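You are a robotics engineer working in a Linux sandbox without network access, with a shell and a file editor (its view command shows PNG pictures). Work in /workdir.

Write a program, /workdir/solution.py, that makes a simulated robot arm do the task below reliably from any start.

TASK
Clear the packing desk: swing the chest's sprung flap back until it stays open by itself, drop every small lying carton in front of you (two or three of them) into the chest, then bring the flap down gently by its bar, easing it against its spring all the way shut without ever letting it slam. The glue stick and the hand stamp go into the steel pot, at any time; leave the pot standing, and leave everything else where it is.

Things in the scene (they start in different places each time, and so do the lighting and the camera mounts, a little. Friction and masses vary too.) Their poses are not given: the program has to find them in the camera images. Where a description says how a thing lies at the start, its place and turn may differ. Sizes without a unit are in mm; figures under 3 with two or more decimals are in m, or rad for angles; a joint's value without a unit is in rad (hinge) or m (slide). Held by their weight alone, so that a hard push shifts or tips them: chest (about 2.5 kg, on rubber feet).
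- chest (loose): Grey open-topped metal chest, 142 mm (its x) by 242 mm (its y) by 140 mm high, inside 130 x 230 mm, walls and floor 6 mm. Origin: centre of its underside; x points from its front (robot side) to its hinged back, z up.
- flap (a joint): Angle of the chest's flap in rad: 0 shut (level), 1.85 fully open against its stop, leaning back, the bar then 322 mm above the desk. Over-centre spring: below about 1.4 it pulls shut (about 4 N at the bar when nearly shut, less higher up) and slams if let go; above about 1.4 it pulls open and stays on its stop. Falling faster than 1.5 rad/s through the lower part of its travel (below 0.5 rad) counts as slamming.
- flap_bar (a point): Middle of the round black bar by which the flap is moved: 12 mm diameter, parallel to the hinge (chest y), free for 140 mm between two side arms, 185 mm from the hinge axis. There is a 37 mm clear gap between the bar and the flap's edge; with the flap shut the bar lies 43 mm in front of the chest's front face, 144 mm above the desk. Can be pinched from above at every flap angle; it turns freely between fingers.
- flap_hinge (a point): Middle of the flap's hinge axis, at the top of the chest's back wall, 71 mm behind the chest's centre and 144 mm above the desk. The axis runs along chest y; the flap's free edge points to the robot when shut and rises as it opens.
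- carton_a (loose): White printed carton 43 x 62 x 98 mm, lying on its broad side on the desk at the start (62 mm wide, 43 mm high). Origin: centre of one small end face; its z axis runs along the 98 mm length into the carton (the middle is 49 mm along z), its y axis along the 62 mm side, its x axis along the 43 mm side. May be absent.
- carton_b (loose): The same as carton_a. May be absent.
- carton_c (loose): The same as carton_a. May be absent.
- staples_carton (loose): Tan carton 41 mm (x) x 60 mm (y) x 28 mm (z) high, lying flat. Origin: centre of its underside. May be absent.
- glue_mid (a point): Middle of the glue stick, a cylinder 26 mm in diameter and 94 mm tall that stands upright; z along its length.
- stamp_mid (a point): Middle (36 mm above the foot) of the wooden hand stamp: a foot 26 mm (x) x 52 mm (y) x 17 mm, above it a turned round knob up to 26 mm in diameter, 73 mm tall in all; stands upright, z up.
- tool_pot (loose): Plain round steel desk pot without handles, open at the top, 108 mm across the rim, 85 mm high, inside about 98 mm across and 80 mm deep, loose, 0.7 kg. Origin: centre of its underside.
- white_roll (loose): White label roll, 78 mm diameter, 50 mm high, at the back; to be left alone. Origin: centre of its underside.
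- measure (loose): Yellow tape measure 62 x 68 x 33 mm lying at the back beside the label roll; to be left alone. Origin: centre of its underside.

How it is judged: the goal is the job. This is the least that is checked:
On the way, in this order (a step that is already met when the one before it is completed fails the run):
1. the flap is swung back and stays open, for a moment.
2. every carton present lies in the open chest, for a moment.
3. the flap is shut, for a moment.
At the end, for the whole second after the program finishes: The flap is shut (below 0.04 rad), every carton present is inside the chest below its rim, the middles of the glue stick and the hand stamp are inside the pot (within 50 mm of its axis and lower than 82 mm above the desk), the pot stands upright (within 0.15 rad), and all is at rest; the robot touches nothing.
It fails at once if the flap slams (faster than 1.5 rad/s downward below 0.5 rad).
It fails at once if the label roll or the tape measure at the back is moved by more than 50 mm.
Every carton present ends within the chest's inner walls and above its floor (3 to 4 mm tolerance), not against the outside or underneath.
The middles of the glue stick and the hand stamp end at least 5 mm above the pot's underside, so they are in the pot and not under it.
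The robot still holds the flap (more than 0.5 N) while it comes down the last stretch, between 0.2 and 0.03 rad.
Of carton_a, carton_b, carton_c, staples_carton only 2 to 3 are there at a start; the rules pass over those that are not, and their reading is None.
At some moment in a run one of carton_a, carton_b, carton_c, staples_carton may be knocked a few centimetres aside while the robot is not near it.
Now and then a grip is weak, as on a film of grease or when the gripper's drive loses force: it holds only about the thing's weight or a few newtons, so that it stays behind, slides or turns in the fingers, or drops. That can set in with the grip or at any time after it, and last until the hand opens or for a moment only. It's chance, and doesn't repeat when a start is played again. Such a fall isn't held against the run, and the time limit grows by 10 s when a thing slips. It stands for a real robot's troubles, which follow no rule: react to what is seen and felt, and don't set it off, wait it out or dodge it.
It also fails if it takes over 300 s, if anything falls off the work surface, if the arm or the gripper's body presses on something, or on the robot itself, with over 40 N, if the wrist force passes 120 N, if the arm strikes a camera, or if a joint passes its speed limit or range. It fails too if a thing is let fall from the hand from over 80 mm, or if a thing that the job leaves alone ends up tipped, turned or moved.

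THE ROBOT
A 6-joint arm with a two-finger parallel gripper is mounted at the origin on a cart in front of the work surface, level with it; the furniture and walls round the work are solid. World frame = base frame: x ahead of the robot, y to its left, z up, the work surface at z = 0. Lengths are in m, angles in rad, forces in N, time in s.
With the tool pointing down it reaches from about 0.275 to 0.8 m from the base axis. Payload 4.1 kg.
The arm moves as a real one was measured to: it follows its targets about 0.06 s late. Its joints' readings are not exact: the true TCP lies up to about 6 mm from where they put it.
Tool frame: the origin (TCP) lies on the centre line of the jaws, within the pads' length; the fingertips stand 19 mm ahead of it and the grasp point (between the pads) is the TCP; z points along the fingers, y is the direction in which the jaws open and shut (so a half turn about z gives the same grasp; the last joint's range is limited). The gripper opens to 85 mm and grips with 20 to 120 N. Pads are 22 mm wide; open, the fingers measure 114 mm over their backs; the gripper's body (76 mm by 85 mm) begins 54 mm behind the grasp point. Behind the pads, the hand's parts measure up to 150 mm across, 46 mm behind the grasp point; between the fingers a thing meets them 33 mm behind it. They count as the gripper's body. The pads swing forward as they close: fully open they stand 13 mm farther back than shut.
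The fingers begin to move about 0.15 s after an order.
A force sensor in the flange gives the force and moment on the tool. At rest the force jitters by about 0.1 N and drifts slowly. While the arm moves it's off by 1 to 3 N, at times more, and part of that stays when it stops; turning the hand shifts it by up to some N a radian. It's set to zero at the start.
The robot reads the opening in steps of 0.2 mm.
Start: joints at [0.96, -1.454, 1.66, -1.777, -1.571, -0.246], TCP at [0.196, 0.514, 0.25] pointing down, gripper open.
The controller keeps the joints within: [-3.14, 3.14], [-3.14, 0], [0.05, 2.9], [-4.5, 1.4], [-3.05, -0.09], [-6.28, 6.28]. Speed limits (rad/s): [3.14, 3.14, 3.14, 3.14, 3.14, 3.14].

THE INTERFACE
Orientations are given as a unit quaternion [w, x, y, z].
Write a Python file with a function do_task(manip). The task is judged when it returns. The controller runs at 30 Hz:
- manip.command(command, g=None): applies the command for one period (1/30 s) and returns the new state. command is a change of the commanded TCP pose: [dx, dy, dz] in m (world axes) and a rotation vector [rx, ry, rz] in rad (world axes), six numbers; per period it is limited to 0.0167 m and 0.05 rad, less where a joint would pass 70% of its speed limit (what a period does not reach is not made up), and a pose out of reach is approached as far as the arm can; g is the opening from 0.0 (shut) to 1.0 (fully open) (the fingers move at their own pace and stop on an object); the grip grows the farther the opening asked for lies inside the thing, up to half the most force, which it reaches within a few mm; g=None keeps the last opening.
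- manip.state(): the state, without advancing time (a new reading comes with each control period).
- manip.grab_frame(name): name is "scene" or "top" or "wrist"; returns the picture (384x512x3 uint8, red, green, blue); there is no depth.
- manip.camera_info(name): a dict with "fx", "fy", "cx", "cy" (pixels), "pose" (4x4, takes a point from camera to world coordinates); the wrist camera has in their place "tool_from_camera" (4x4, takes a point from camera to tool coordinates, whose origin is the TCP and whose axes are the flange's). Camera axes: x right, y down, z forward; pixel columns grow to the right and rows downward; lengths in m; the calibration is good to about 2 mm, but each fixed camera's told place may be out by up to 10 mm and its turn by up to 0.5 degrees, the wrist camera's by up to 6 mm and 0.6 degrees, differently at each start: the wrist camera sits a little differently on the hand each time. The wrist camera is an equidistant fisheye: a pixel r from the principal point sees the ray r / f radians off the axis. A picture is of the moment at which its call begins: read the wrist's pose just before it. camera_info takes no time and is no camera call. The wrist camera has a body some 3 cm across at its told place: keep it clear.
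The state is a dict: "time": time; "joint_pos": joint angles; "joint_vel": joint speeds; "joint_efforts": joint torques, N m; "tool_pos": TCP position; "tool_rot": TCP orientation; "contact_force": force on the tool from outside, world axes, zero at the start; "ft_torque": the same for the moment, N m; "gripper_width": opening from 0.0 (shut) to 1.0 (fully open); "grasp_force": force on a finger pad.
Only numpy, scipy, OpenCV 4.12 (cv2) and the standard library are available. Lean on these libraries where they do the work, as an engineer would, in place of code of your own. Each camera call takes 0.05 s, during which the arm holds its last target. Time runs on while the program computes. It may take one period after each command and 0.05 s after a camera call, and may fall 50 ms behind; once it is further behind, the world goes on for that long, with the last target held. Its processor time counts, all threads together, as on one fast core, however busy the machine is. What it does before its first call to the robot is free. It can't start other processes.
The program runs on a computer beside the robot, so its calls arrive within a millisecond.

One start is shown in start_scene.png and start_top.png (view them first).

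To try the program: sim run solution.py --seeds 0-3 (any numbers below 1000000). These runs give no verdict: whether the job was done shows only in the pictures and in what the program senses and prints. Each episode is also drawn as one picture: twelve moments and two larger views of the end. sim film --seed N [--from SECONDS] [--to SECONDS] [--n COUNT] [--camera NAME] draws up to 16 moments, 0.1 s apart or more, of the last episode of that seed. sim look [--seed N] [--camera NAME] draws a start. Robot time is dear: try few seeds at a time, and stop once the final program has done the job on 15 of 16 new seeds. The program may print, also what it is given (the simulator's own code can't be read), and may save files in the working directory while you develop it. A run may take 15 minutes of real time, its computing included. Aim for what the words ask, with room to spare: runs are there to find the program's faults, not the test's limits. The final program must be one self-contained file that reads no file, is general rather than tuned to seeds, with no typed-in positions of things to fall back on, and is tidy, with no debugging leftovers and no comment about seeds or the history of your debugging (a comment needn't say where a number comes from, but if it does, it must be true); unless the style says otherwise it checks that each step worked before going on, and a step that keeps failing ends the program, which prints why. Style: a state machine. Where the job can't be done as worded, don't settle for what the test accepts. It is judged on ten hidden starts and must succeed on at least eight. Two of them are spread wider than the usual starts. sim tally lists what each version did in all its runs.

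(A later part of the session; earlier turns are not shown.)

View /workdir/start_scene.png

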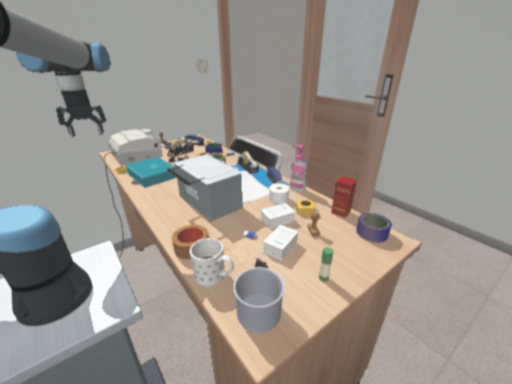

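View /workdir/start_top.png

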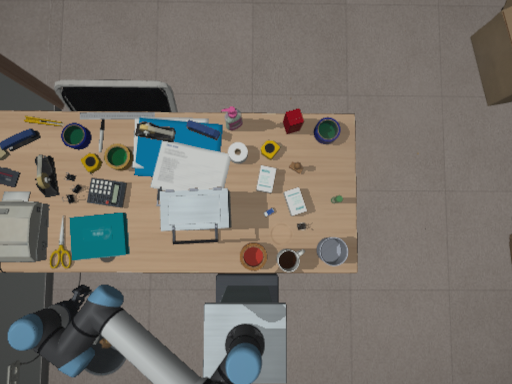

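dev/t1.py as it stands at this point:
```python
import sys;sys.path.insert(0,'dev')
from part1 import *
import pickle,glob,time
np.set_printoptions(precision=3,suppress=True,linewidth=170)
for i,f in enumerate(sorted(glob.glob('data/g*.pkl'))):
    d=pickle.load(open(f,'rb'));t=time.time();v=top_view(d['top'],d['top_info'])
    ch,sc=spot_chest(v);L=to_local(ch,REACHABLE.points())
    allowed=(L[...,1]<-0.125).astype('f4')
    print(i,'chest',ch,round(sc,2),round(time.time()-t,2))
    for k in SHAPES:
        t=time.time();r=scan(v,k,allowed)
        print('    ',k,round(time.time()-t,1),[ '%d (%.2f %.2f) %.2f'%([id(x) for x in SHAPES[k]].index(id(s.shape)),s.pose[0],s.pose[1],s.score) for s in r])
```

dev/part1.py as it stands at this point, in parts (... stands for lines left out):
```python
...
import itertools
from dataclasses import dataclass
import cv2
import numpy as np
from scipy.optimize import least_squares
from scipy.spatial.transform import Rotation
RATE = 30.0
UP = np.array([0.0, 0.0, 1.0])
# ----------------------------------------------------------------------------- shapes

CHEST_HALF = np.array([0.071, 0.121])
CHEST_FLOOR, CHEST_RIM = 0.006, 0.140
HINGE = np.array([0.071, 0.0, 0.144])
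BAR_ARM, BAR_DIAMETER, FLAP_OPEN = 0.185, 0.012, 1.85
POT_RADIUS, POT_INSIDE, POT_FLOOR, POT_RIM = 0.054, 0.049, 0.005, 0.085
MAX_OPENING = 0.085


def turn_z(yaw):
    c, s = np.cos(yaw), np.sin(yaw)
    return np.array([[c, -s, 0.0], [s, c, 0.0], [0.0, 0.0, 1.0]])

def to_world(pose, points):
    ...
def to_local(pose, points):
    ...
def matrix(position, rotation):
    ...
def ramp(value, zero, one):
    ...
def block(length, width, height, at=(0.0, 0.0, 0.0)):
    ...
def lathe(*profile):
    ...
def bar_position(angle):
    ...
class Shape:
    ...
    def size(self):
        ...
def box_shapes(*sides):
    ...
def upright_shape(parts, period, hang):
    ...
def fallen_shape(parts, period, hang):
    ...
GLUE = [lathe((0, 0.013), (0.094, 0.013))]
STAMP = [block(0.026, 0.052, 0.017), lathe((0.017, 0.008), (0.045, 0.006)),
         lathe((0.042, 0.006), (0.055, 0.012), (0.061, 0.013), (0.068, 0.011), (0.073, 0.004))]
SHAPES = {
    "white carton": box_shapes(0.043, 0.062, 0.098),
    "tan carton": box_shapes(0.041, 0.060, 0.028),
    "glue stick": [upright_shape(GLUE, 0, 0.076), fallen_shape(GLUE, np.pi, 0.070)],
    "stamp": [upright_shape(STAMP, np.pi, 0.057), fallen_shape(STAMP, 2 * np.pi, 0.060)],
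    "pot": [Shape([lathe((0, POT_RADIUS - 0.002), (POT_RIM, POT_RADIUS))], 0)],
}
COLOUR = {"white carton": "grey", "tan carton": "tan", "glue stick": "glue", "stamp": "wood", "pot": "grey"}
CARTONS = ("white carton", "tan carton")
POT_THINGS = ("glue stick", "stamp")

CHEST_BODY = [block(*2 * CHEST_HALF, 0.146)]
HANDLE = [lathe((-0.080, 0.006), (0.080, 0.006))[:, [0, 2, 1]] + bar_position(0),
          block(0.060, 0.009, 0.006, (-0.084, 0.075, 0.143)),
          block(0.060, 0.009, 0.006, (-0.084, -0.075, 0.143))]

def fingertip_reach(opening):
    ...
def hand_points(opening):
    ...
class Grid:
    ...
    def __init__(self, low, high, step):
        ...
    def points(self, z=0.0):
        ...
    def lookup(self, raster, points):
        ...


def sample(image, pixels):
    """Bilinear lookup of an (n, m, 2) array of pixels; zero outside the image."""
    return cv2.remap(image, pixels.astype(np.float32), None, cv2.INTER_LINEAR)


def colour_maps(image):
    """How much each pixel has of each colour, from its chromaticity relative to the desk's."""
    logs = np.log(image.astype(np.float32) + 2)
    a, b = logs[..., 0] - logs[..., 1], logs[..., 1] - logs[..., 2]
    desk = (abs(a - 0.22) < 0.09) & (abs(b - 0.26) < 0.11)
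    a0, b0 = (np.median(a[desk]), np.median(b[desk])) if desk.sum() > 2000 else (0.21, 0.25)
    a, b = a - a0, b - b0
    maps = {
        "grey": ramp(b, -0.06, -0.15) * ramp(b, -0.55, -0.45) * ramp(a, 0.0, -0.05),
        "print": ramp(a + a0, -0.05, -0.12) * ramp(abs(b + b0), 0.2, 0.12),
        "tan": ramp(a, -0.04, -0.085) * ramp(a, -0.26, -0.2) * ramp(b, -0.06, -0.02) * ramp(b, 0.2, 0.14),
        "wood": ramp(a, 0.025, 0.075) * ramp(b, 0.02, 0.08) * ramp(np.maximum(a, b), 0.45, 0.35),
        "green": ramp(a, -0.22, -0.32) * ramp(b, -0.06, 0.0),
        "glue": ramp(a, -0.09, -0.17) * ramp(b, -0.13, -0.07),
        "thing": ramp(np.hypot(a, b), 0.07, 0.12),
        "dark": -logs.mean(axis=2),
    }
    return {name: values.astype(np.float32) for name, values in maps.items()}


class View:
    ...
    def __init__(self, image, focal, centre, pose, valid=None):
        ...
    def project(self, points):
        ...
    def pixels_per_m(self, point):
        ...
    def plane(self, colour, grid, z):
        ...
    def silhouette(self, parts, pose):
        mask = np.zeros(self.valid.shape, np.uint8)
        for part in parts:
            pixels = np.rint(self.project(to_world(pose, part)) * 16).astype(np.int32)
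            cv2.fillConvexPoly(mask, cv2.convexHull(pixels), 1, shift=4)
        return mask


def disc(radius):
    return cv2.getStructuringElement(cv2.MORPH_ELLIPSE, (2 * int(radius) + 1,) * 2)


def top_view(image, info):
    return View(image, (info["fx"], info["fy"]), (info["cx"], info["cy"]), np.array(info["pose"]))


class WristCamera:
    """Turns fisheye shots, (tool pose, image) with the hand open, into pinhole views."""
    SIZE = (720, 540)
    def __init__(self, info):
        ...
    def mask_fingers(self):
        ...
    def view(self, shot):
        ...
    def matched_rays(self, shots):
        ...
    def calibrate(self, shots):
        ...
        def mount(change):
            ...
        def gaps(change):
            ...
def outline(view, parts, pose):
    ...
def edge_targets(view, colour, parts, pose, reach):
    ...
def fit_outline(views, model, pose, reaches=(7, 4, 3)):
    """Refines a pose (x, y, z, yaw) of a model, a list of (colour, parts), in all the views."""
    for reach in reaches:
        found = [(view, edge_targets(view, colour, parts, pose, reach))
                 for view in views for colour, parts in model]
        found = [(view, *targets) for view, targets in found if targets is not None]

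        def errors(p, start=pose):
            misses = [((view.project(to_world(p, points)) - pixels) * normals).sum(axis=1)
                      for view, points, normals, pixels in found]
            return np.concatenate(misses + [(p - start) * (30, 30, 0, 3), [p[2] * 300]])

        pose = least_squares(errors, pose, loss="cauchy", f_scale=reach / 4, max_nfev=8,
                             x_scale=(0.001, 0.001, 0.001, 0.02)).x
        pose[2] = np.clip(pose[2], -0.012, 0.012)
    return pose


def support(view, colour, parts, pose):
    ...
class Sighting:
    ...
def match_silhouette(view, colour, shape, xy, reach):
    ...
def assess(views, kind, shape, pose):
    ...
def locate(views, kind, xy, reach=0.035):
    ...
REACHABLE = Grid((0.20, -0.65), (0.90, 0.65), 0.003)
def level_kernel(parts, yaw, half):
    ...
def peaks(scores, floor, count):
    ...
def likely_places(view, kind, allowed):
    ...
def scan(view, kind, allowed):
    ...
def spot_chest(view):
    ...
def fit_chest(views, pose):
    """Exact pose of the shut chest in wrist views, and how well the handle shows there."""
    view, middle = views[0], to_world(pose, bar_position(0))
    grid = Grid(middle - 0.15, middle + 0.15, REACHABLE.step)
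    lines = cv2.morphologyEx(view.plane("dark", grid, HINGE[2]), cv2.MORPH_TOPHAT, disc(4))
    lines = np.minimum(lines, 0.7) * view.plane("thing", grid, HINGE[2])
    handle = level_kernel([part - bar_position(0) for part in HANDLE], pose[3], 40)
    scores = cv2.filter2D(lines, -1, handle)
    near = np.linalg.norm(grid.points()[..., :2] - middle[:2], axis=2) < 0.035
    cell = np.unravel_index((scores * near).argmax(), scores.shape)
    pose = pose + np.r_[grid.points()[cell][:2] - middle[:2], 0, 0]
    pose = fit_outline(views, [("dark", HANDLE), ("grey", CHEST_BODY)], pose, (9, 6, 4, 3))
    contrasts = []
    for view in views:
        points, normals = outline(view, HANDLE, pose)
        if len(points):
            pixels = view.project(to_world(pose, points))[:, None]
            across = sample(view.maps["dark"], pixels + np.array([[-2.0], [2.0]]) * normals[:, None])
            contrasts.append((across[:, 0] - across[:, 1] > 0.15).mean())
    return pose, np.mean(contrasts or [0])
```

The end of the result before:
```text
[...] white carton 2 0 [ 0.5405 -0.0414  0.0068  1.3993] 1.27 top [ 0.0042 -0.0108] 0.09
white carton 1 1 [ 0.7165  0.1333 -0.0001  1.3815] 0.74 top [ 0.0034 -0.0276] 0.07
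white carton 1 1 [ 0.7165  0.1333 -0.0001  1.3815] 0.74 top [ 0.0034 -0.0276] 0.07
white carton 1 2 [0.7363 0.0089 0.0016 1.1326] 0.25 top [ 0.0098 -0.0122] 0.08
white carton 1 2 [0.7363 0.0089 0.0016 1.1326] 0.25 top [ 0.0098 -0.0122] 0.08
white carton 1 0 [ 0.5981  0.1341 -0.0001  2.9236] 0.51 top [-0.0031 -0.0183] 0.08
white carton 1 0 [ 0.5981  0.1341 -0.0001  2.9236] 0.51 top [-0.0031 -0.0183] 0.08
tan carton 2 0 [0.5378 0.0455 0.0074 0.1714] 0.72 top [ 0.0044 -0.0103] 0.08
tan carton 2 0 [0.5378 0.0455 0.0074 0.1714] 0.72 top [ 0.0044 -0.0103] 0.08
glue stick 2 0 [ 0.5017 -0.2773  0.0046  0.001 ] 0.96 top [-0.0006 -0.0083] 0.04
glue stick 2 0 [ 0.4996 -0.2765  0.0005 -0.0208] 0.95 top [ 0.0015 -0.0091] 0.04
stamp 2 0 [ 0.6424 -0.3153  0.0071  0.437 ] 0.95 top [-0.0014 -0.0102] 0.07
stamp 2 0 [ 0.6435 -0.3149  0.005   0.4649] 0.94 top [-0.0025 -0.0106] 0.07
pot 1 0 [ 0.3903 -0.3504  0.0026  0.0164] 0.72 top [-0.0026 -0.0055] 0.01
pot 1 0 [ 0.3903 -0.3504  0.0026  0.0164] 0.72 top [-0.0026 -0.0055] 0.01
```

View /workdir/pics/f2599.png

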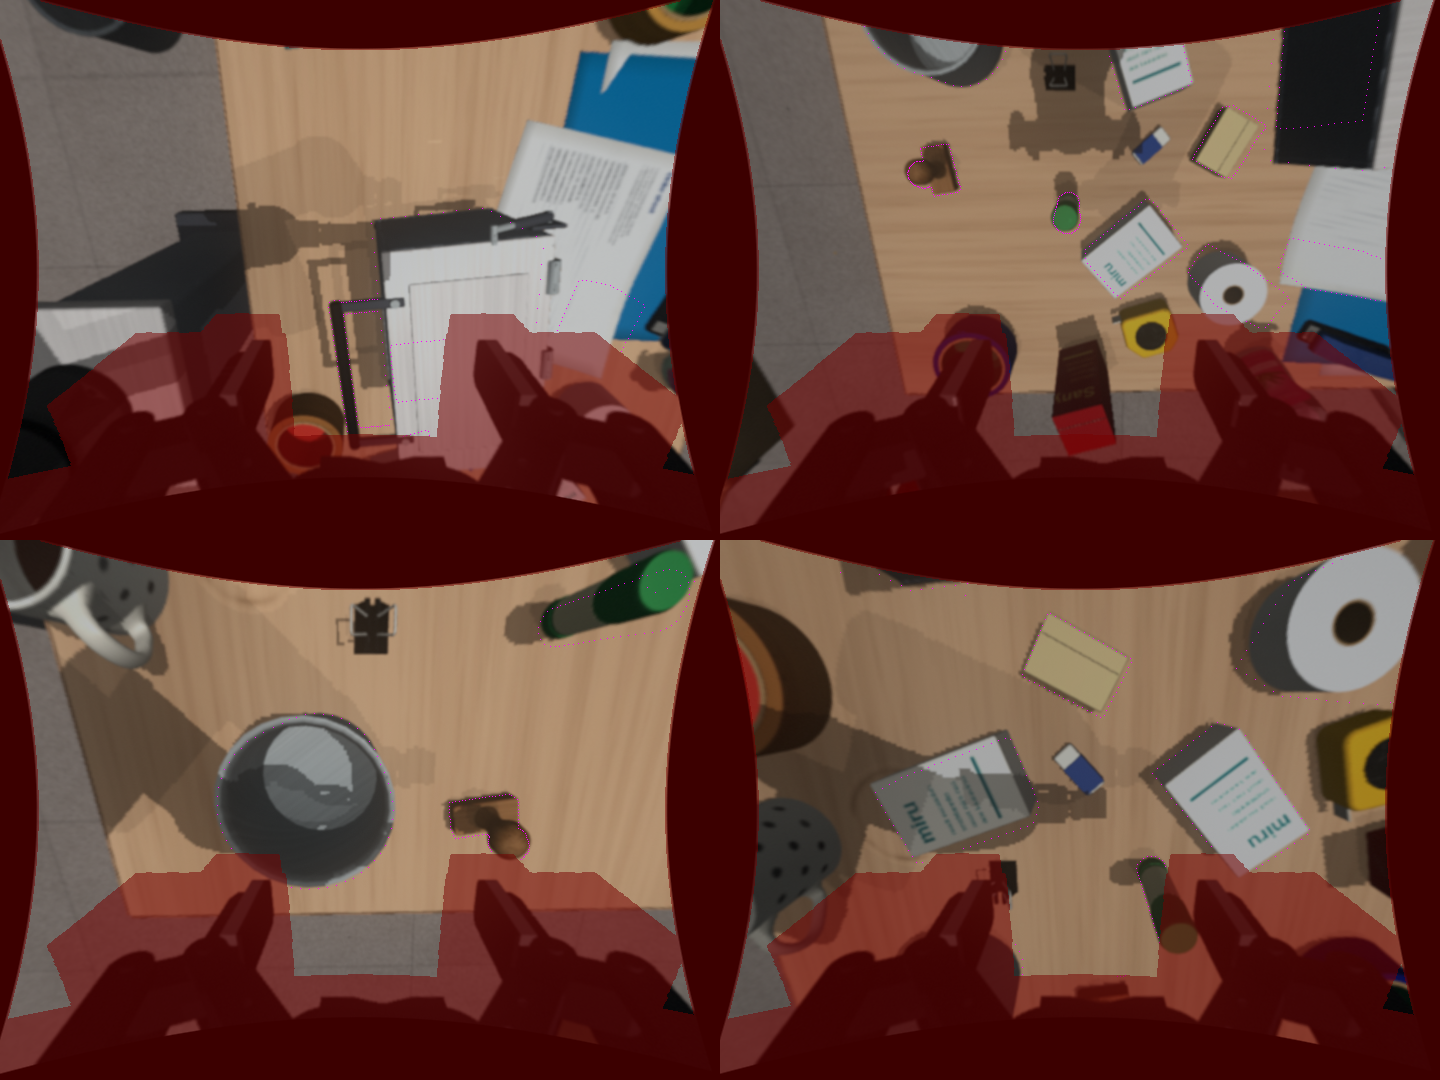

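```bash
cd /workdir; python3 - <<'E'
import pickle,glob,cv2,numpy as np
out=[]
for f in sorted(glob.glob('data/s*.pkl')):
    d=pickle.load(open(f,'rb'))
    out.append(np.hstack([np.clip(d['views'][i][1][...,::-1].astype(int)*4,0,255).astype('u1') for i in (3,6,7)]))
cv2.imwrite('pics/c.png',np.vstack(out[::2]))
out=[]
fs=sorted(glob.glob('data/g*.pkl'))
for i in (6,13,15,16,19,0):
    d=pickle.load(open(fs[i],'rb'));out.append(np.clip(d['top'][...,::-1].astype(int)*3,0,255).astype('u1'))
cv2.imwrite('pics/c2.png',np.vstack([np.hstack(out[:3]),np.hstack(out[3:])]))
E
```

View /workdir/pics/c.png

View /workdir/pics/c2.png

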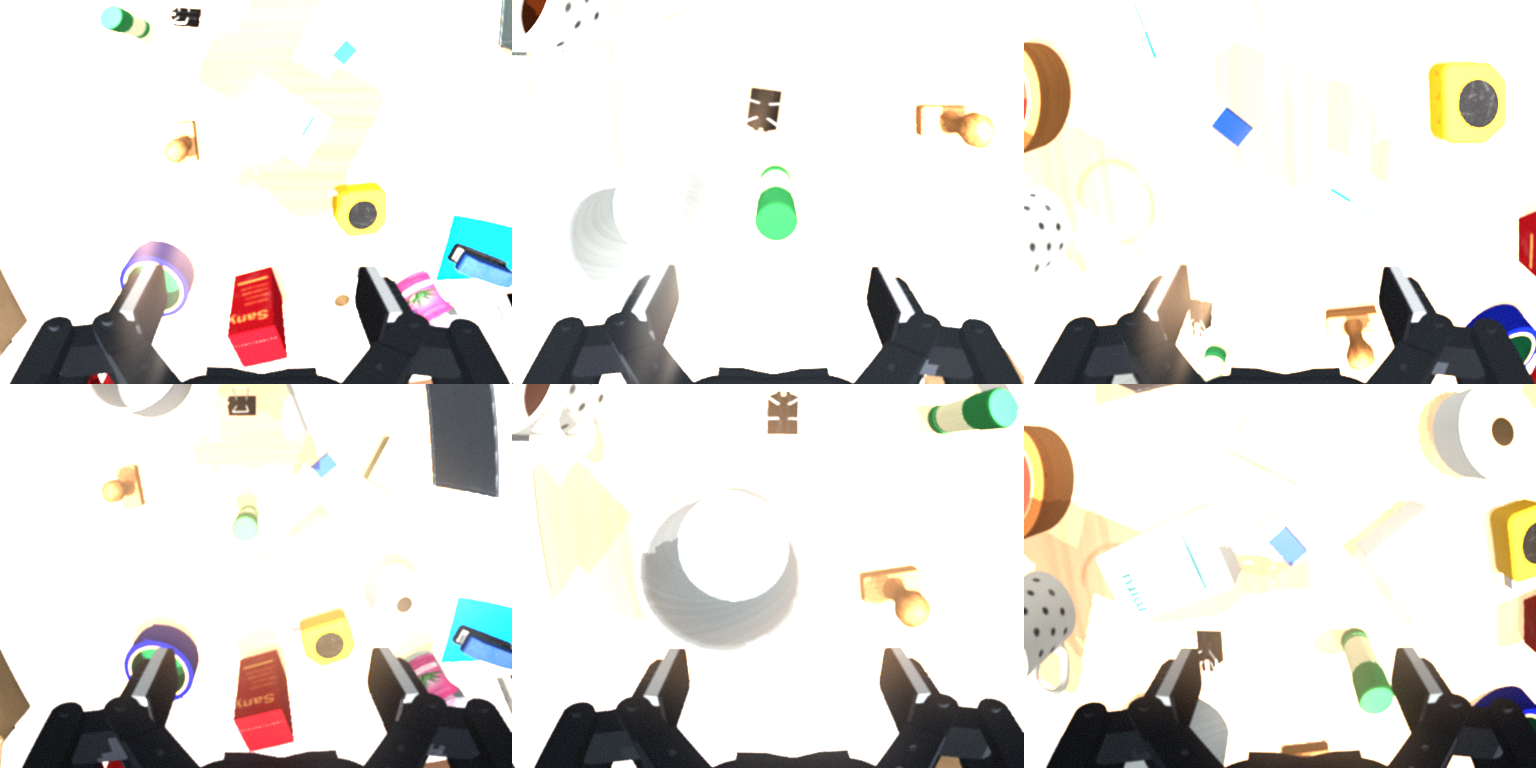

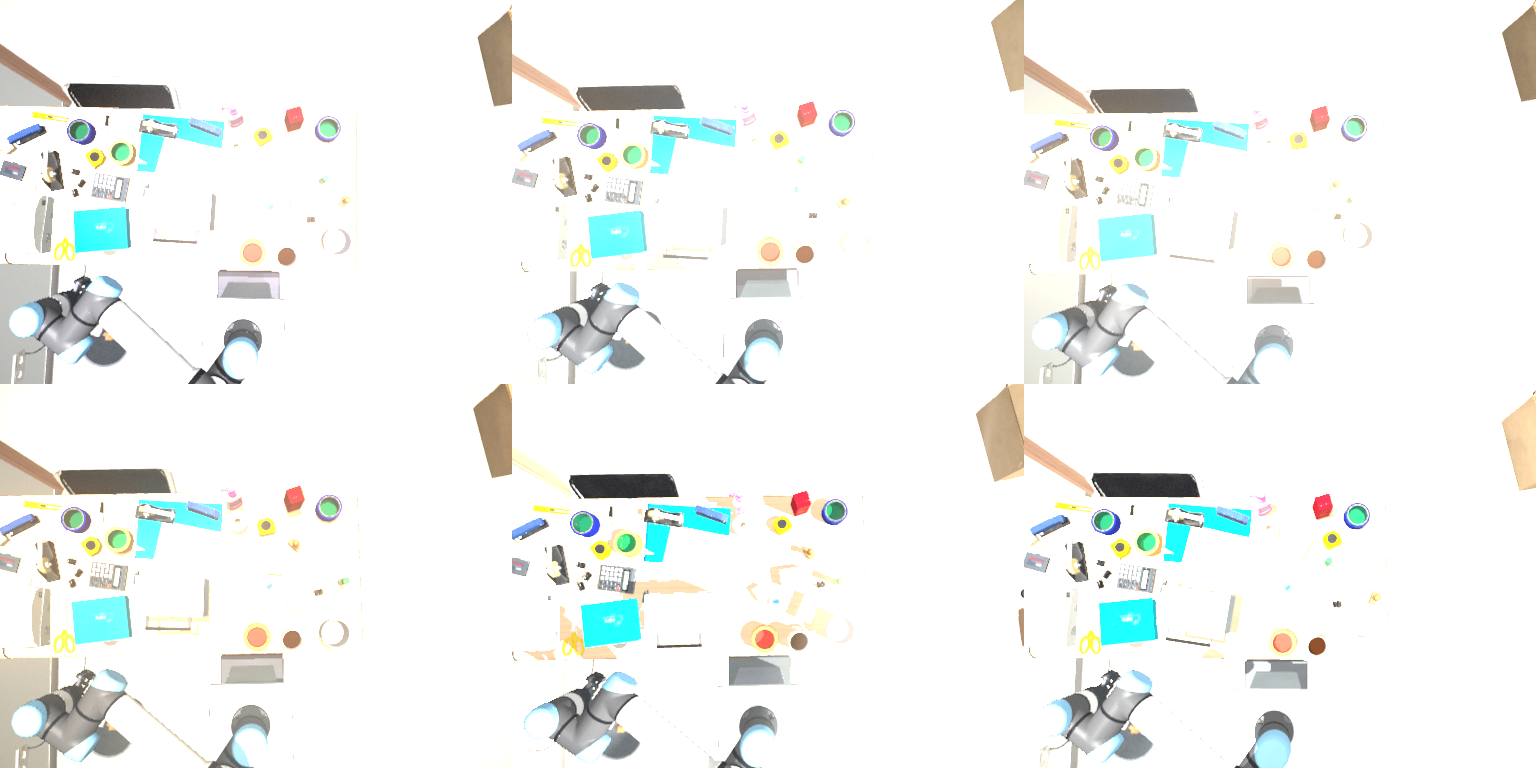

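```bash
cd /workdir; python3 - <<'E'
s=open('dev/part1.py').read()
a=s.index('    maps = {\n        "grey"');b=s.index('    return {name: values.astype')
s=s[:a]+'''    maps = {
        "grey": ramp(b, -0.045, -0.115) * ramp(b, -0.55, -0.45) * ramp(a, 0.0, -0.04),
        "print": ramp(a + a0, -0.05, -0.12) * ramp(abs(b + b0), 0.2, 0.12),
        "tan": stands_out(-a * ramp(a, -0.26, -0.2) * ramp(b, -0.05, -0.015) * ramp(b, 0.2, 0.14), 0.09),
        "wood": stands_out(np.minimum(a + b, 4 * np.minimum(a, b)) * ramp(np.maximum(a, b), 0.45, 0.35), 0.16),
        "green": ramp(a, -0.18, -0.28) * ramp(b, -0.06, 0.0),
        "glue": ramp(a, -0.05, -0.12) * ramp(b - 0.5 * a, 0.01, 0.05) * ramp(b, -0.13, -0.07),
        "warm": ramp(a + a0, 0.09, 0.16) * ramp(b + b0, 0.09, 0.16),
        "thing": ramp(np.hypot(a, b), 0.06, 0.10),
        "dark": -logs.mean(axis=2),
    }
'''+s[b:]
s=s.replace('''def colour_maps(image):''','''def disc(radius):
    return cv2.getStructuringElement(cv2.MORPH_ELLIPSE, (2 * int(radius) + 1,) * 2)


def stands_out(signal, faintest):
    """A signal judged against its own peak nearby, which a smudge on the lens lowers."""
    peak = cv2.dilate(cv2.blur(signal, (3, 3)), np.ones((21, 21), np.uint8))
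    return ramp(signal / np.maximum(peak, faintest), 0.2, 0.55)


def colour_maps(image):''')
s=s.replace('''def disc(radius):
    return cv2.getStructuringElement(cv2.MORPH_ELLIPSE, (2 * int(radius) + 1,) * 2)


def top_view''','def top_view')
s=s.replace("-0.012, 0.012)\n    return pose","-0.009, 0.009)\n    return pose")
s=s.replace('''0)],
}
COLOUR = {"white carton": "grey", "tan carton": "tan", "glue stick": "glue", "stamp": "wood", "pot": "grey"}''','''0)],
    "roll": [Shape([lathe((0, ROLL_RADIUS), (0.050, ROLL_RADIUS))], 0)],
}
COLOUR = {"white carton": "grey", "tan carton": "tan", "glue stick": "glue", "stamp": "wood",
          "pot": "grey", "roll": "grey"}''').replace("MAX_OPENING = 0.085","ROLL_RADIUS = 0.039\nMAX_OPENING = 0.085")
a=s.index('    pose = fit_outline(views, [("dark"')
s=s[:a]+'''    pose = fit_outline(views, [("dark", HANDLE), ("grey", CHEST_BODY)], pose, (9, 6, 4, 3))
    return pose, np.mean([handle_contrast(view, pose) for view in views])


def handle_contrast(view, pose):
    """The share of the shut flap's handle that is seen as darker than what is behind it."""
    points, normals = outline(view, HANDLE, pose)
    if not len(points):
        return 0.0
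    pixels = view.project(to_world(pose, points))[:, None]
    across = sample(view.maps["dark"], pixels + np.array([[-2.5], [2.5]]) * normals[:, None])
    return (across[:, 0] - across[:, 1] > 0.15).mean()
'''
open('dev/part1.py','w').write(s)
E
python3 dev/t2.py | sed -n '25,$p' | grep -v "white carton 1"; python3 dev/t1.py | grep -E "stamp|glue|tan|roll" | cut -c1-75 | paste - - - - | tr -s ' '
```

```text
data/s1799225601474.pkl 129 0.1878507137298584
[ 0.452  0.292  0.    -0.12 ]
(array([ 0.4412,  0.2846,  0.0019, -0.1166]), np.float64(0.7619047619047619))
(array([ 0.4412,  0.2846,  0.0019, -0.1166]), np.float64(0.7619047619047619))
white carton 2 0 [ 0.6172 -0.1484  0.0041  1.0233] 1.28 top [0.0092 0.0089] 0.07
white carton 2 0 [ 0.6162 -0.1472  0.0021  1.0238] 1.26 top [0.0101 0.0077] 0.08
white carton 2 0 [0.5057 0.0179 0.003  0.3576] 1.27 top [0.0096 0.007 ] 0.06
white carton 2 0 [0.5062 0.0175 0.0039 0.3643] 1.29 top [0.009  0.0074] 0.09
glue stick 2 0 [ 0.5013 -0.3182  0.0001 -0.1705] 0.79 top [0.0079 0.0097] 0.04
glue stick 2 0 [ 0.4982 -0.3186 -0.0057 -0.1499] 0.85 top [0.011  0.0101] 0.04
stamp 2 0 [ 0.6469 -0.2628 -0.0049  1.6148] 0.87 top [0.0066 0.0095] 0.06
stamp 2 0 [ 0.6462 -0.2611  0.0005  1.6172] 0.9 top [0.0073 0.0078] 0.08
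pot 1 0 [ 0.3998 -0.3501 -0.0029  0.0165] 0.71 top [0.007  0.0117] 0.01
pot 1 0 [ 0.3998 -0.3501 -0.0029  0.0165] 0.71 top [0.007  0.0117] 0.01
roll 2 0 [ 0.5147  0.03   -0.0029  0.0671] 0.02 top [-0.0146 -0.011 ] 0.01
roll 2 0 [ 0.518   0.021  -0.0029  0.4128] 0.03 top [-0.0178 -0.002 ] 0.01
data/s1799225601994.pkl 395 0.23747825622558594
[ 0.482  0.289  0.    -0.12 ]
(array([ 0.4891,  0.2903, -0.0018, -0.1376]), np.float64(0.8981481481481481))
(array([ 0.4891,  0.2903, -0.0018, -0.1376]), np.float64(0.8981481481481481))
white carton 2 0 [ 0.5294 -0.2594  0.001   0.7311] 1.29 top [-0.0122 -0.005 ] 0.07
white carton 2 0 [ 0.5297 -0.2582  0.001   0.7315] 1.29 top [-0.0125 -0.0062] 0.08
white carton 2 0 [0.5768 0.0254 0.0038 1.7417] 1.16 top [-0.01   -0.0051] 0.08
white carton 2 0 [0.5768 0.0254 0.0038 1.7417] 1.16 top [-0.01   -0.0051] 0.09
tan carton 2 0 [ 0.6665 -0.2532 -0.0041 -0.0547] 0.97 top [-0.0134 -0.0048] 0.06
tan carton 2 0 [ 0.6662 -0.2515 -0.001  -0.0523] 0.92 top [-0.0131 -0.0065] 0.06
glue stick 2 0 [ 0.7007 -0.148   0.0019  0.1849] 0.92 top [-0.0112 -0.0063] 0.04
glue stick 2 0 [ 0.7007 -0.148   0.0019  0.1849] 0.92 top [-0.0112 -0.0063] 0.04
stamp 2 0 [ 0.6208 -0.1834  0.0006  1.9985] 0.81 top [-0.0116 -0.0049] 0.06
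stamp 2 0 [ 0.6216 -0.1824  0.0009  2.0208] 0.77 top [-0.0124 -0.0059] 0.13
pot 2 0 [ 0.3876 -0.2997  0.0016  0.1305] 0.9 top [-0.0125 -0.0055] 0.01
pot 2 0 [ 0.3876 -0.2997  0.0016  0.1305] 0.9 top [-0.0125 -0.0055] 0.01
roll 1 0 [0.7551 0.0108 0.0025 0.0152] 0.86 top [-0.0097 -0.0065] 0.01
roll 1 0 [0.7551 0.0108 0.0025 0.0152] 0.86 top [-0.0097 -0.0065] 0.01
data/s1799225602599.pkl 91 0.18073773384094238
[0.527 0.16  0.    0.08 ]
(array([ 0.5089,  0.1567, -0.0064,  0.0885]), np.float64(0.6611562350692786))
(array([ 0.5089,  0.1567, -0.0065,  0.0884]), np.float64(0.6611562350692786))
white carton 2 0 [ 0.4807 -0.1093  0.0078  0.3428] 1.26 top [0.0109 0.0003] 0.08
white carton 2 0 [ 0.4802 -0.1107  0.0029  0.3369] 0.9 top [0.0114 0.0017] 0.08
white carton 2 0 [ 0.6857 -0.1192  0.009   2.2741] 0.77 top [ 0.0139 -0.0011] 0.07
white carton 2 0 [ 0.6854 -0.1136  0.009   2.2698] 0.91 top [ 0.0143 -0.0066] 0.08
tan carton 2 0 [ 0.571  -0.0189  0.0045  2.6631] 0.89 top [ 0.0125 -0.0012] 0.07
tan carton 2 1 [ 0.5736 -0.0112  0.0061  2.6559] 0.41 top [ 0.01   -0.0089] 0.07
glue stick 2 0 [ 0.6335 -0.1912  0.009   0.4232] 0.51 top [ 0.0142 -0.001 ] 0.04
glue stick 2 0 [ 0.6368 -0.1901  0.0005  0.4228] 0.51 top [ 0.0109 -0.0021] 0.04
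stamp 2 0 [ 0.5935 -0.333   0.009   1.7125] 0.22 top [ 0.0104 -0.0023] 0.07
stamp 2 0 [ 0.5952 -0.333   0.0047  1.7033] 0.51 top [ 0.0087 -0.0024] 0.07
pot 2 0 [ 0.4589 -0.3041  0.0053  0.1652] 0.72 top [0.0105 0.0009] 0.01
pot 2 0 [ 0.4578 -0.3002  0.0008 -0.027 ] 0.51 top [ 0.0117 -0.003 ] 0.01
roll 1 0 [ 0.7357  0.0001  0.009  -0.0026] 0.84 top [ 0.0136 -0.0029] 0.01
roll 1 0 [ 0.7357  0.0001  0.009  -0.0026] 0.84 top [ 0.0136 -0.0029] 0.01
roll 2 0 [ 0.468  -0.1111  0.0007 -0.4174] 0.04 top [ 0.0085 -0.0019] 0.01
roll 2 0 [ 0.468  -0.1121 -0.0003  0.1411] -0.01 top [ 0.0084 -0.0009] 0.01
roll 2 0 [ 0.6775 -0.108   0.0058  0.0369] -0.03 top [ 0.0308 -0.0242] 0.01
roll 2 0 [ 0.6847 -0.1079  0.0002 -0.5209] 0.07 top [ 0.0236 -0.0243] 0.01
data/s1799225602641.pkl 201 0.20637750625610352
[ 0.464  0.238  0.    -0.12 ]
(array([ 0.4566,  0.2447,  0.0017, -0.0951]), np.float64(0.8116433885915677))
(array([ 0.4566,  0.2448,  0.0017, -0.095 ]), np.float64(0.8116433885915677))
white carton 2 0 [ 0.5415 -0.0417  0.0082  1.4002] 1.28 top [ 0.0033 -0.0092] 0.08
white carton 2 0 [ 0.5405 -0.0414  0.0079  1.3987] 1.27 top [ 0.0043 -0.0094] 0.07
tan carton 2 0 [0.5378 0.0453 0.0086 0.1721] 0.77 top [ 0.0041 -0.0096] 0.08
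tan carton 2 0 [0.5378 0.0453 0.0086 0.1721] 0.77 top [ 0.0041 -0.0096] 0.08
glue stick 2 0 [ 0.5017 -0.2772  0.005   0.0396] 0.96 top [-0.0009 -0.0082] 0.04
glue stick 2 0 [ 0.4996 -0.276   0.0024 -0.0275] 0.9 top [ 0.0012 -0.0095] 0.04
stamp 2 0 [ 0.6427 -0.3161  0.0047  0.4359] 0.89 top [-0.0018 -0.0094] 0.07
stamp 2 0 [ 0.6436 -0.3151  0.0044  0.485 ] 0.87 top [-0.0027 -0.0103] 0.07
pot 1 0 [ 0.3903 -0.3497  0.004   0.003 ] 0.72 top [-0.0024 -0.0059] 0.01
pot 1 0 [ 0.3903 -0.3497  0.004   0.003 ] 0.72 top [-0.0024 -0.0059] 0.01
roll 1 0 [0.7525 0.0116 0.0023 0.0009] 0.64 top [-0.0006 -0.0143] 0.01
roll 1 0 [0.7525 0.0116 0.0023 0.0009] 0.64 top [-0.0006 -0.0143] 0.01
roll 2 0 [ 0.5317 -0.0521 -0.0013  0.0115] 0.02 top [ 0.0092 -0.0155] 0.01
roll 2 0 [ 0.5401 -0.055  -0.0059  0.4333] 0.03 top [ 0.0008 -0.0125] 0.01
 tan carton 0.1 ['0 (0.51 -0.11) 0.99']	 glue stick 0.0 ['0 (0.65 -0.20) 1.00', '0 (0.82 -0.34) 0.55', '0 (0.84	 stamp 0.1 ['0 (0.51 -0.39) 0.91', '0 (0.37 -0.06) 0.18', '1 (0.38 -0.0	 roll 0.0 ['0 (0.78 0.02) 0.85', '0 (0.70 -0.09) 0.57', '0 (0.58 -0.25)
 tan carton 0.1 ['0 (0.67 -0.05) 0.97']	 glue stick 0.0 ['0 (0.48 -0.38) 1.00', '0 (0.80 -0.32) 0.38', '0 (0.83	 stamp 0.1 ['0 (0.64 -0.18) 0.93', '0 (0.36 0.01) 0.16', '0 (0.35 -0.05	 roll 0.0 ['0 (0.77 0.07) 0.61', '0 (0.46 0.09) 0.52', '0 (0.35 -0.33) 
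 tan carton 0.1 ['0 (0.49 0.03) 0.99']	 glue stick 0.0 ['0 (0.67 -0.22) 1.00', '0 (0.82 -0.33) 0.53', '0 (0.85	 stamp 0.1 ['0 (0.55 -0.30) 0.86', '0 (0.36 -0.07) 0.15', '1 (0.30 -0.0	 roll 0.1 ['0 (0.79 0.03) 0.87', '0 (0.59 -0.07) 0.56', '0 (0.69 -0.11)
 tan carton 0.1 []	 glue stick 0.0 ['0 (0.61 -0.35) 1.00', '0 (0.84 -0.31) 0.52', '0 (0.82	 stamp 0.1 ['0 (0.57 -0.41) 0.94', '0 (0.30 -0.07) 0.04', '0 (0.30 -0.0	 roll 0.1 ['0 (0.75 0.01) 0.81', '0 (0.58 -0.15) 0.60', '0 (0.68 -0.12)
 tan carton 0.3 ['1 (0.46 -0.39) 0.66', '2 (0.44 -0.14) 0.54', '1 (0.45	 glue stick 0.1 ['0 (0.62 -0.25) 1.00', '0 (0.84 -0.30) 0.52', '0 (0.81	 stamp 0.1 ['0 (0.56 -0.31) 0.85', '0 (0.35 -0.07) 0.25', '0 (0.36 0.01	 roll 0.1 ['0 (0.75 0.04) 0.74', '0 (0.59 -0.04) 0.57', '0 (0.48 0.08) 
 tan carton 0.2 ['1 (0.69 -0.11) 0.96', '1 (0.43 -0.13) 0.70']	 glue stick 0.1 ['0 (0.56 -0.34) 1.00', '0 (0.80 -0.33) 0.56', '0 (0.83	 stamp 0.1 ['0 (0.62 -0.25) 0.93', '0 (0.32 -0.07) 0.12', '0 (0.36 -0.0	 roll 0.0 ['0 (0.76 0.06) 0.63', '0 (0.53 0.01) 0.56', '0 (0.34 -0.34) 
 tan carton 0.1 ['1 (0.44 -0.15) 0.63']	 glue stick 0.0 ['0 (0.63 -0.31) 0.92', '0 (0.84 -0.30) 0.50', '0 (0.82	 stamp 0.1 ['0 (0.55 -0.40) 0.63', '0 (0.31 -0.07) 0.15', '1 (0.29 -0.0	 roll 0.1 ['0 (0.75 0.04) 0.76', '0 (0.54 -0.22) 0.61', '0 (0.70 -0.12)
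 tan carton 0.1 []	 glue stick 0.1 ['0 (0.55 -0.40) 0.97', '0 (0.85 -0.30) 0.46']	 stamp 0.1 ['0 (0.60 -0.15) 0.89', '0 (0.38 -0.01) 0.16', '0 (0.32 -0.0	 roll 0.1 ['0 (0.73 0.03) 0.76', '0 (0.49 -0.11) 0.58', '0 (0.37 -0.32)
 tan carton 0.1 ['0 (0.58 -0.02) 0.99']	 glue stick 0.0 ['0 (0.65 -0.19) 1.00', '0 (0.85 -0.30) 0.51', '0 (0.82	 stamp 0.1 ['0 (0.60 -0.34) 0.87', '0 (0.39 -0.01) 0.13', '0 (0.37 -0.0	 roll 0.0 ['0 (0.75 -0.00) 0.87', '0 (0.48 -0.11) 0.55', '0 (0.71 -0.13
 tan carton 0.2 ['1 (0.59 -0.09) 0.90', '2 (0.43 -0.16) 0.40']	 glue stick 0.1 ['0 (0.59 -0.41) 0.95', '0 (0.81 -0.34) 0.62', '0 (0.84	 stamp 0.1 ['0 (0.63 -0.20) 0.88', '0 (0.32 -0.08) 0.17', '0 (0.35 0.01	 roll 0.0 ['0 (0.77 0.03) 0.79', '0 (0.48 -0.08) 0.56', '0 (0.64 0.02) 
 tan carton 0.1 ['0 (0.47 0.02) 0.98']	 glue stick 0.1 ['0 (0.56 -0.35) 1.00', '0 (0.81 -0.33) 0.49', '0 (0.84	 stamp 0.1 ['0 (0.49 -0.40) 0.89', '0 (0.33 -0.07) 0.19', '0 (0.38 -0.0	 roll 0.0 ['0 (0.73 0.00) 0.85', '0 (0.61 -0.06) 0.50', '0 (0.41 -0.29)
 tan carton 0.1 ['0 (0.65 -0.26) 0.96']	 glue stick 0.0 ['0 (0.69 -0.15) 1.00', '0 (0.80 -0.34) 0.60', '0 (0.83	 stamp 0.1 ['0 (0.61 -0.19) 0.91', '0 (0.36 -0.05) 0.14', '0 (0.36 -0.0	 roll 0.0 ['0 (0.75 0.00) 0.86', '0 (0.57 0.00) 0.48', '0 (0.38 -0.29) 
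 tan carton 0.1 ['0 (0.65 0.02) 0.98']	 glue stick 0.1 ['0 (0.58 -0.40) 1.00', '0 (0.84 -0.29) 0.47', '0 (0.81	 stamp 0.1 ['0 (0.64 -0.26) 0.91', '0 (0.35 -0.06) 0.27', '0 (0.36 0.01	 roll 0.0 ['0 (0.77 0.05) 0.71', '0 (0.49 -0.01) 0.57', '0 (0.55 -0.12)
 tan carton 0.1 []	 glue stick 0.0 ['0 (0.69 -0.15) 1.00', '0 (0.85 -0.30) 0.50', '0 (0.82	 stamp 0.1 ['0 (0.53 -0.32) 0.85', '0 (0.35 -0.07) 0.19', '0 (0.37 0.01	 roll 0.1 ['0 (0.77 0.03) 0.84', '0 (0.59 -0.06) 0.51', '0 (0.34 -0.36)
 tan carton 0.1 ['0 (0.49 -0.04) 0.99']	 glue stick 0.0 ['0 (0.57 -0.29) 1.00', '0 (0.84 -0.29) 0.55', '0 (0.82	 stamp 0.1 ['0 (0.65 -0.28) 0.90', '0 (0.36 0.01) 0.25', '0 (0.36 -0.06	 roll 0.0 ['0 (0.78 0.03) 0.87', '0 (0.63 0.00) 0.56', '0 (0.36 -0.37) 
 tan carton 0.2 ['0 (0.56 -0.14) 0.95', '2 (0.46 -0.39) 0.60', '1 (0.44	 glue stick 0.0 ['0 (0.55 -0.30) 0.92', '0 (0.81 -0.33) 0.49', '0 (0.84	 stamp 0.1 ['0 (0.61 -0.24) 0.71', '0 (0.36 -0.06) 0.23', '0 (0.38 -0.0	 roll 0.1 ['0 (0.77 0.02) 0.90', '0 (0.53 0.01) 0.54', '0 (0.58 0.13) 0
 tan carton 0.1 ['0 (0.58 -0.10) 0.99']	 glue stick 0.0 ['0 (0.53 -0.36) 0.83', '0 (0.80 -0.33) 0.57']	 stamp 0.1 ['0 (0.68 -0.18) 0.78', '0 (0.36 -0.00) 0.16', '0 (0.31 -0.0	 roll 0.0 ['0 (0.77 0.04) 0.89', '0 (0.48 -0.17) 0.46', '0 (0.35 -0.34)
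 tan carton 0.1 ['0 (0.70 -0.06) 0.90']	 glue stick 0.0 ['0 (0.49 -0.32) 1.00', '0 (0.83 -0.31) 0.50', '0 (0.81	 stamp 0.1 ['0 (0.62 -0.26) 0.93', '0 (0.35 -0.08) 0.12', '0 (0.30 -0.0	 roll 0.0 ['0 (0.78 0.05) 0.77', '0 (0.62 -0.11) 0.53', '0 (0.48 -0.01)
 tan carton 0.1 ['0 (0.44 -0.09) 0.92']	 glue stick 0.0 ['0 (0.50 -0.34) 1.00', '0 (0.84 -0.29) 0.55', '0 (0.82	 stamp 0.1 ['0 (0.70 -0.16) 0.91', '0 (0.38 -0.00) 0.08', '0 (0.32 -0.0	 roll 0.0 ['0 (0.78 0.06) 0.69', '0 (0.57 -0.13) 0.54', '0 (0.36 -0.30)
 tan carton 0.1 ['0 (0.51 -0.03) 0.99']	 glue stick 0.0 ['0 (0.55 -0.34) 0.82', '0 (0.82 -0.35) 0.50', '0 (0.84	 stamp 0.1 ['0 (0.67 -0.23) 0.89', '0 (0.37 -0.06) 0.22', '0 (0.33 -0.0	 roll 0.1 ['0 (0.78 0.04) 0.82', '0 (0.57 -0.14) 0.58', '0 (0.43 -0.20)
 tan carton 0.1 []	 glue stick 0.0 ['0 (0.51 -0.31) 1.00', '0 (0.85 -0.29) 0.56', '0 (0.82	 stamp 0.1 ['0 (0.65 -0.25) 0.93', '0 (0.37 -0.06) 0.17', '0 (0.37 0.02	 roll 0.1 ['0 (0.86 -0.06) 0.77', '0 (0.50 0.02) 0.53', '0 (0.63 -0.12)
 tan carton 0.1 []	 glue stick 0.0 ['0 (0.51 -0.36) 1.00', '0 (0.83 -0.33) 0.62', '0 (0.85	 stamp 0.1 ['0 (0.62 -0.32) 0.86', '0 (0.34 -0.06) 0.24', '0 (0.38 -0.0	 roll 0.1 ['0 (0.79 0.04) 0.88', '0 (0.51 -0.05) 0.61', '0 (0.67 0.00) 
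 tan carton 0.1 ['1 (0.43 -0.14) 0.71']	 glue stick 0.0 ['0 (0.64 -0.32) 1.00', '0 (0.84 -0.30) 0.48', '0 (0.81	 stamp 0.1 ['0 (0.56 -0.26) 0.86', '0 (0.37 -0.01) 0.10', '1 (0.29 -0.0	 roll 0.1 ['0 (0.79 -0.02) 0.92', '0 (0.58 -0.14) 0.61', '0 (0.66 -0.05
 tan carton 0.1 ['0 (0.54 0.04) 0.98']	 glue stick 0.0 ['0 (0.50 -0.29) 1.00', '0 (0.81 -0.34) 0.58', '0 (0.84	 stamp 0.1 ['0 (0.64 -0.33) 0.85', '0 (0.38 -0.02) 0.28', '0 (0.33 0.01	 roll 0.0 ['0 (0.75 -0.00) 0.89', '0 (0.54 -0.07) 0.55', '0 (0.40 -0.37
```

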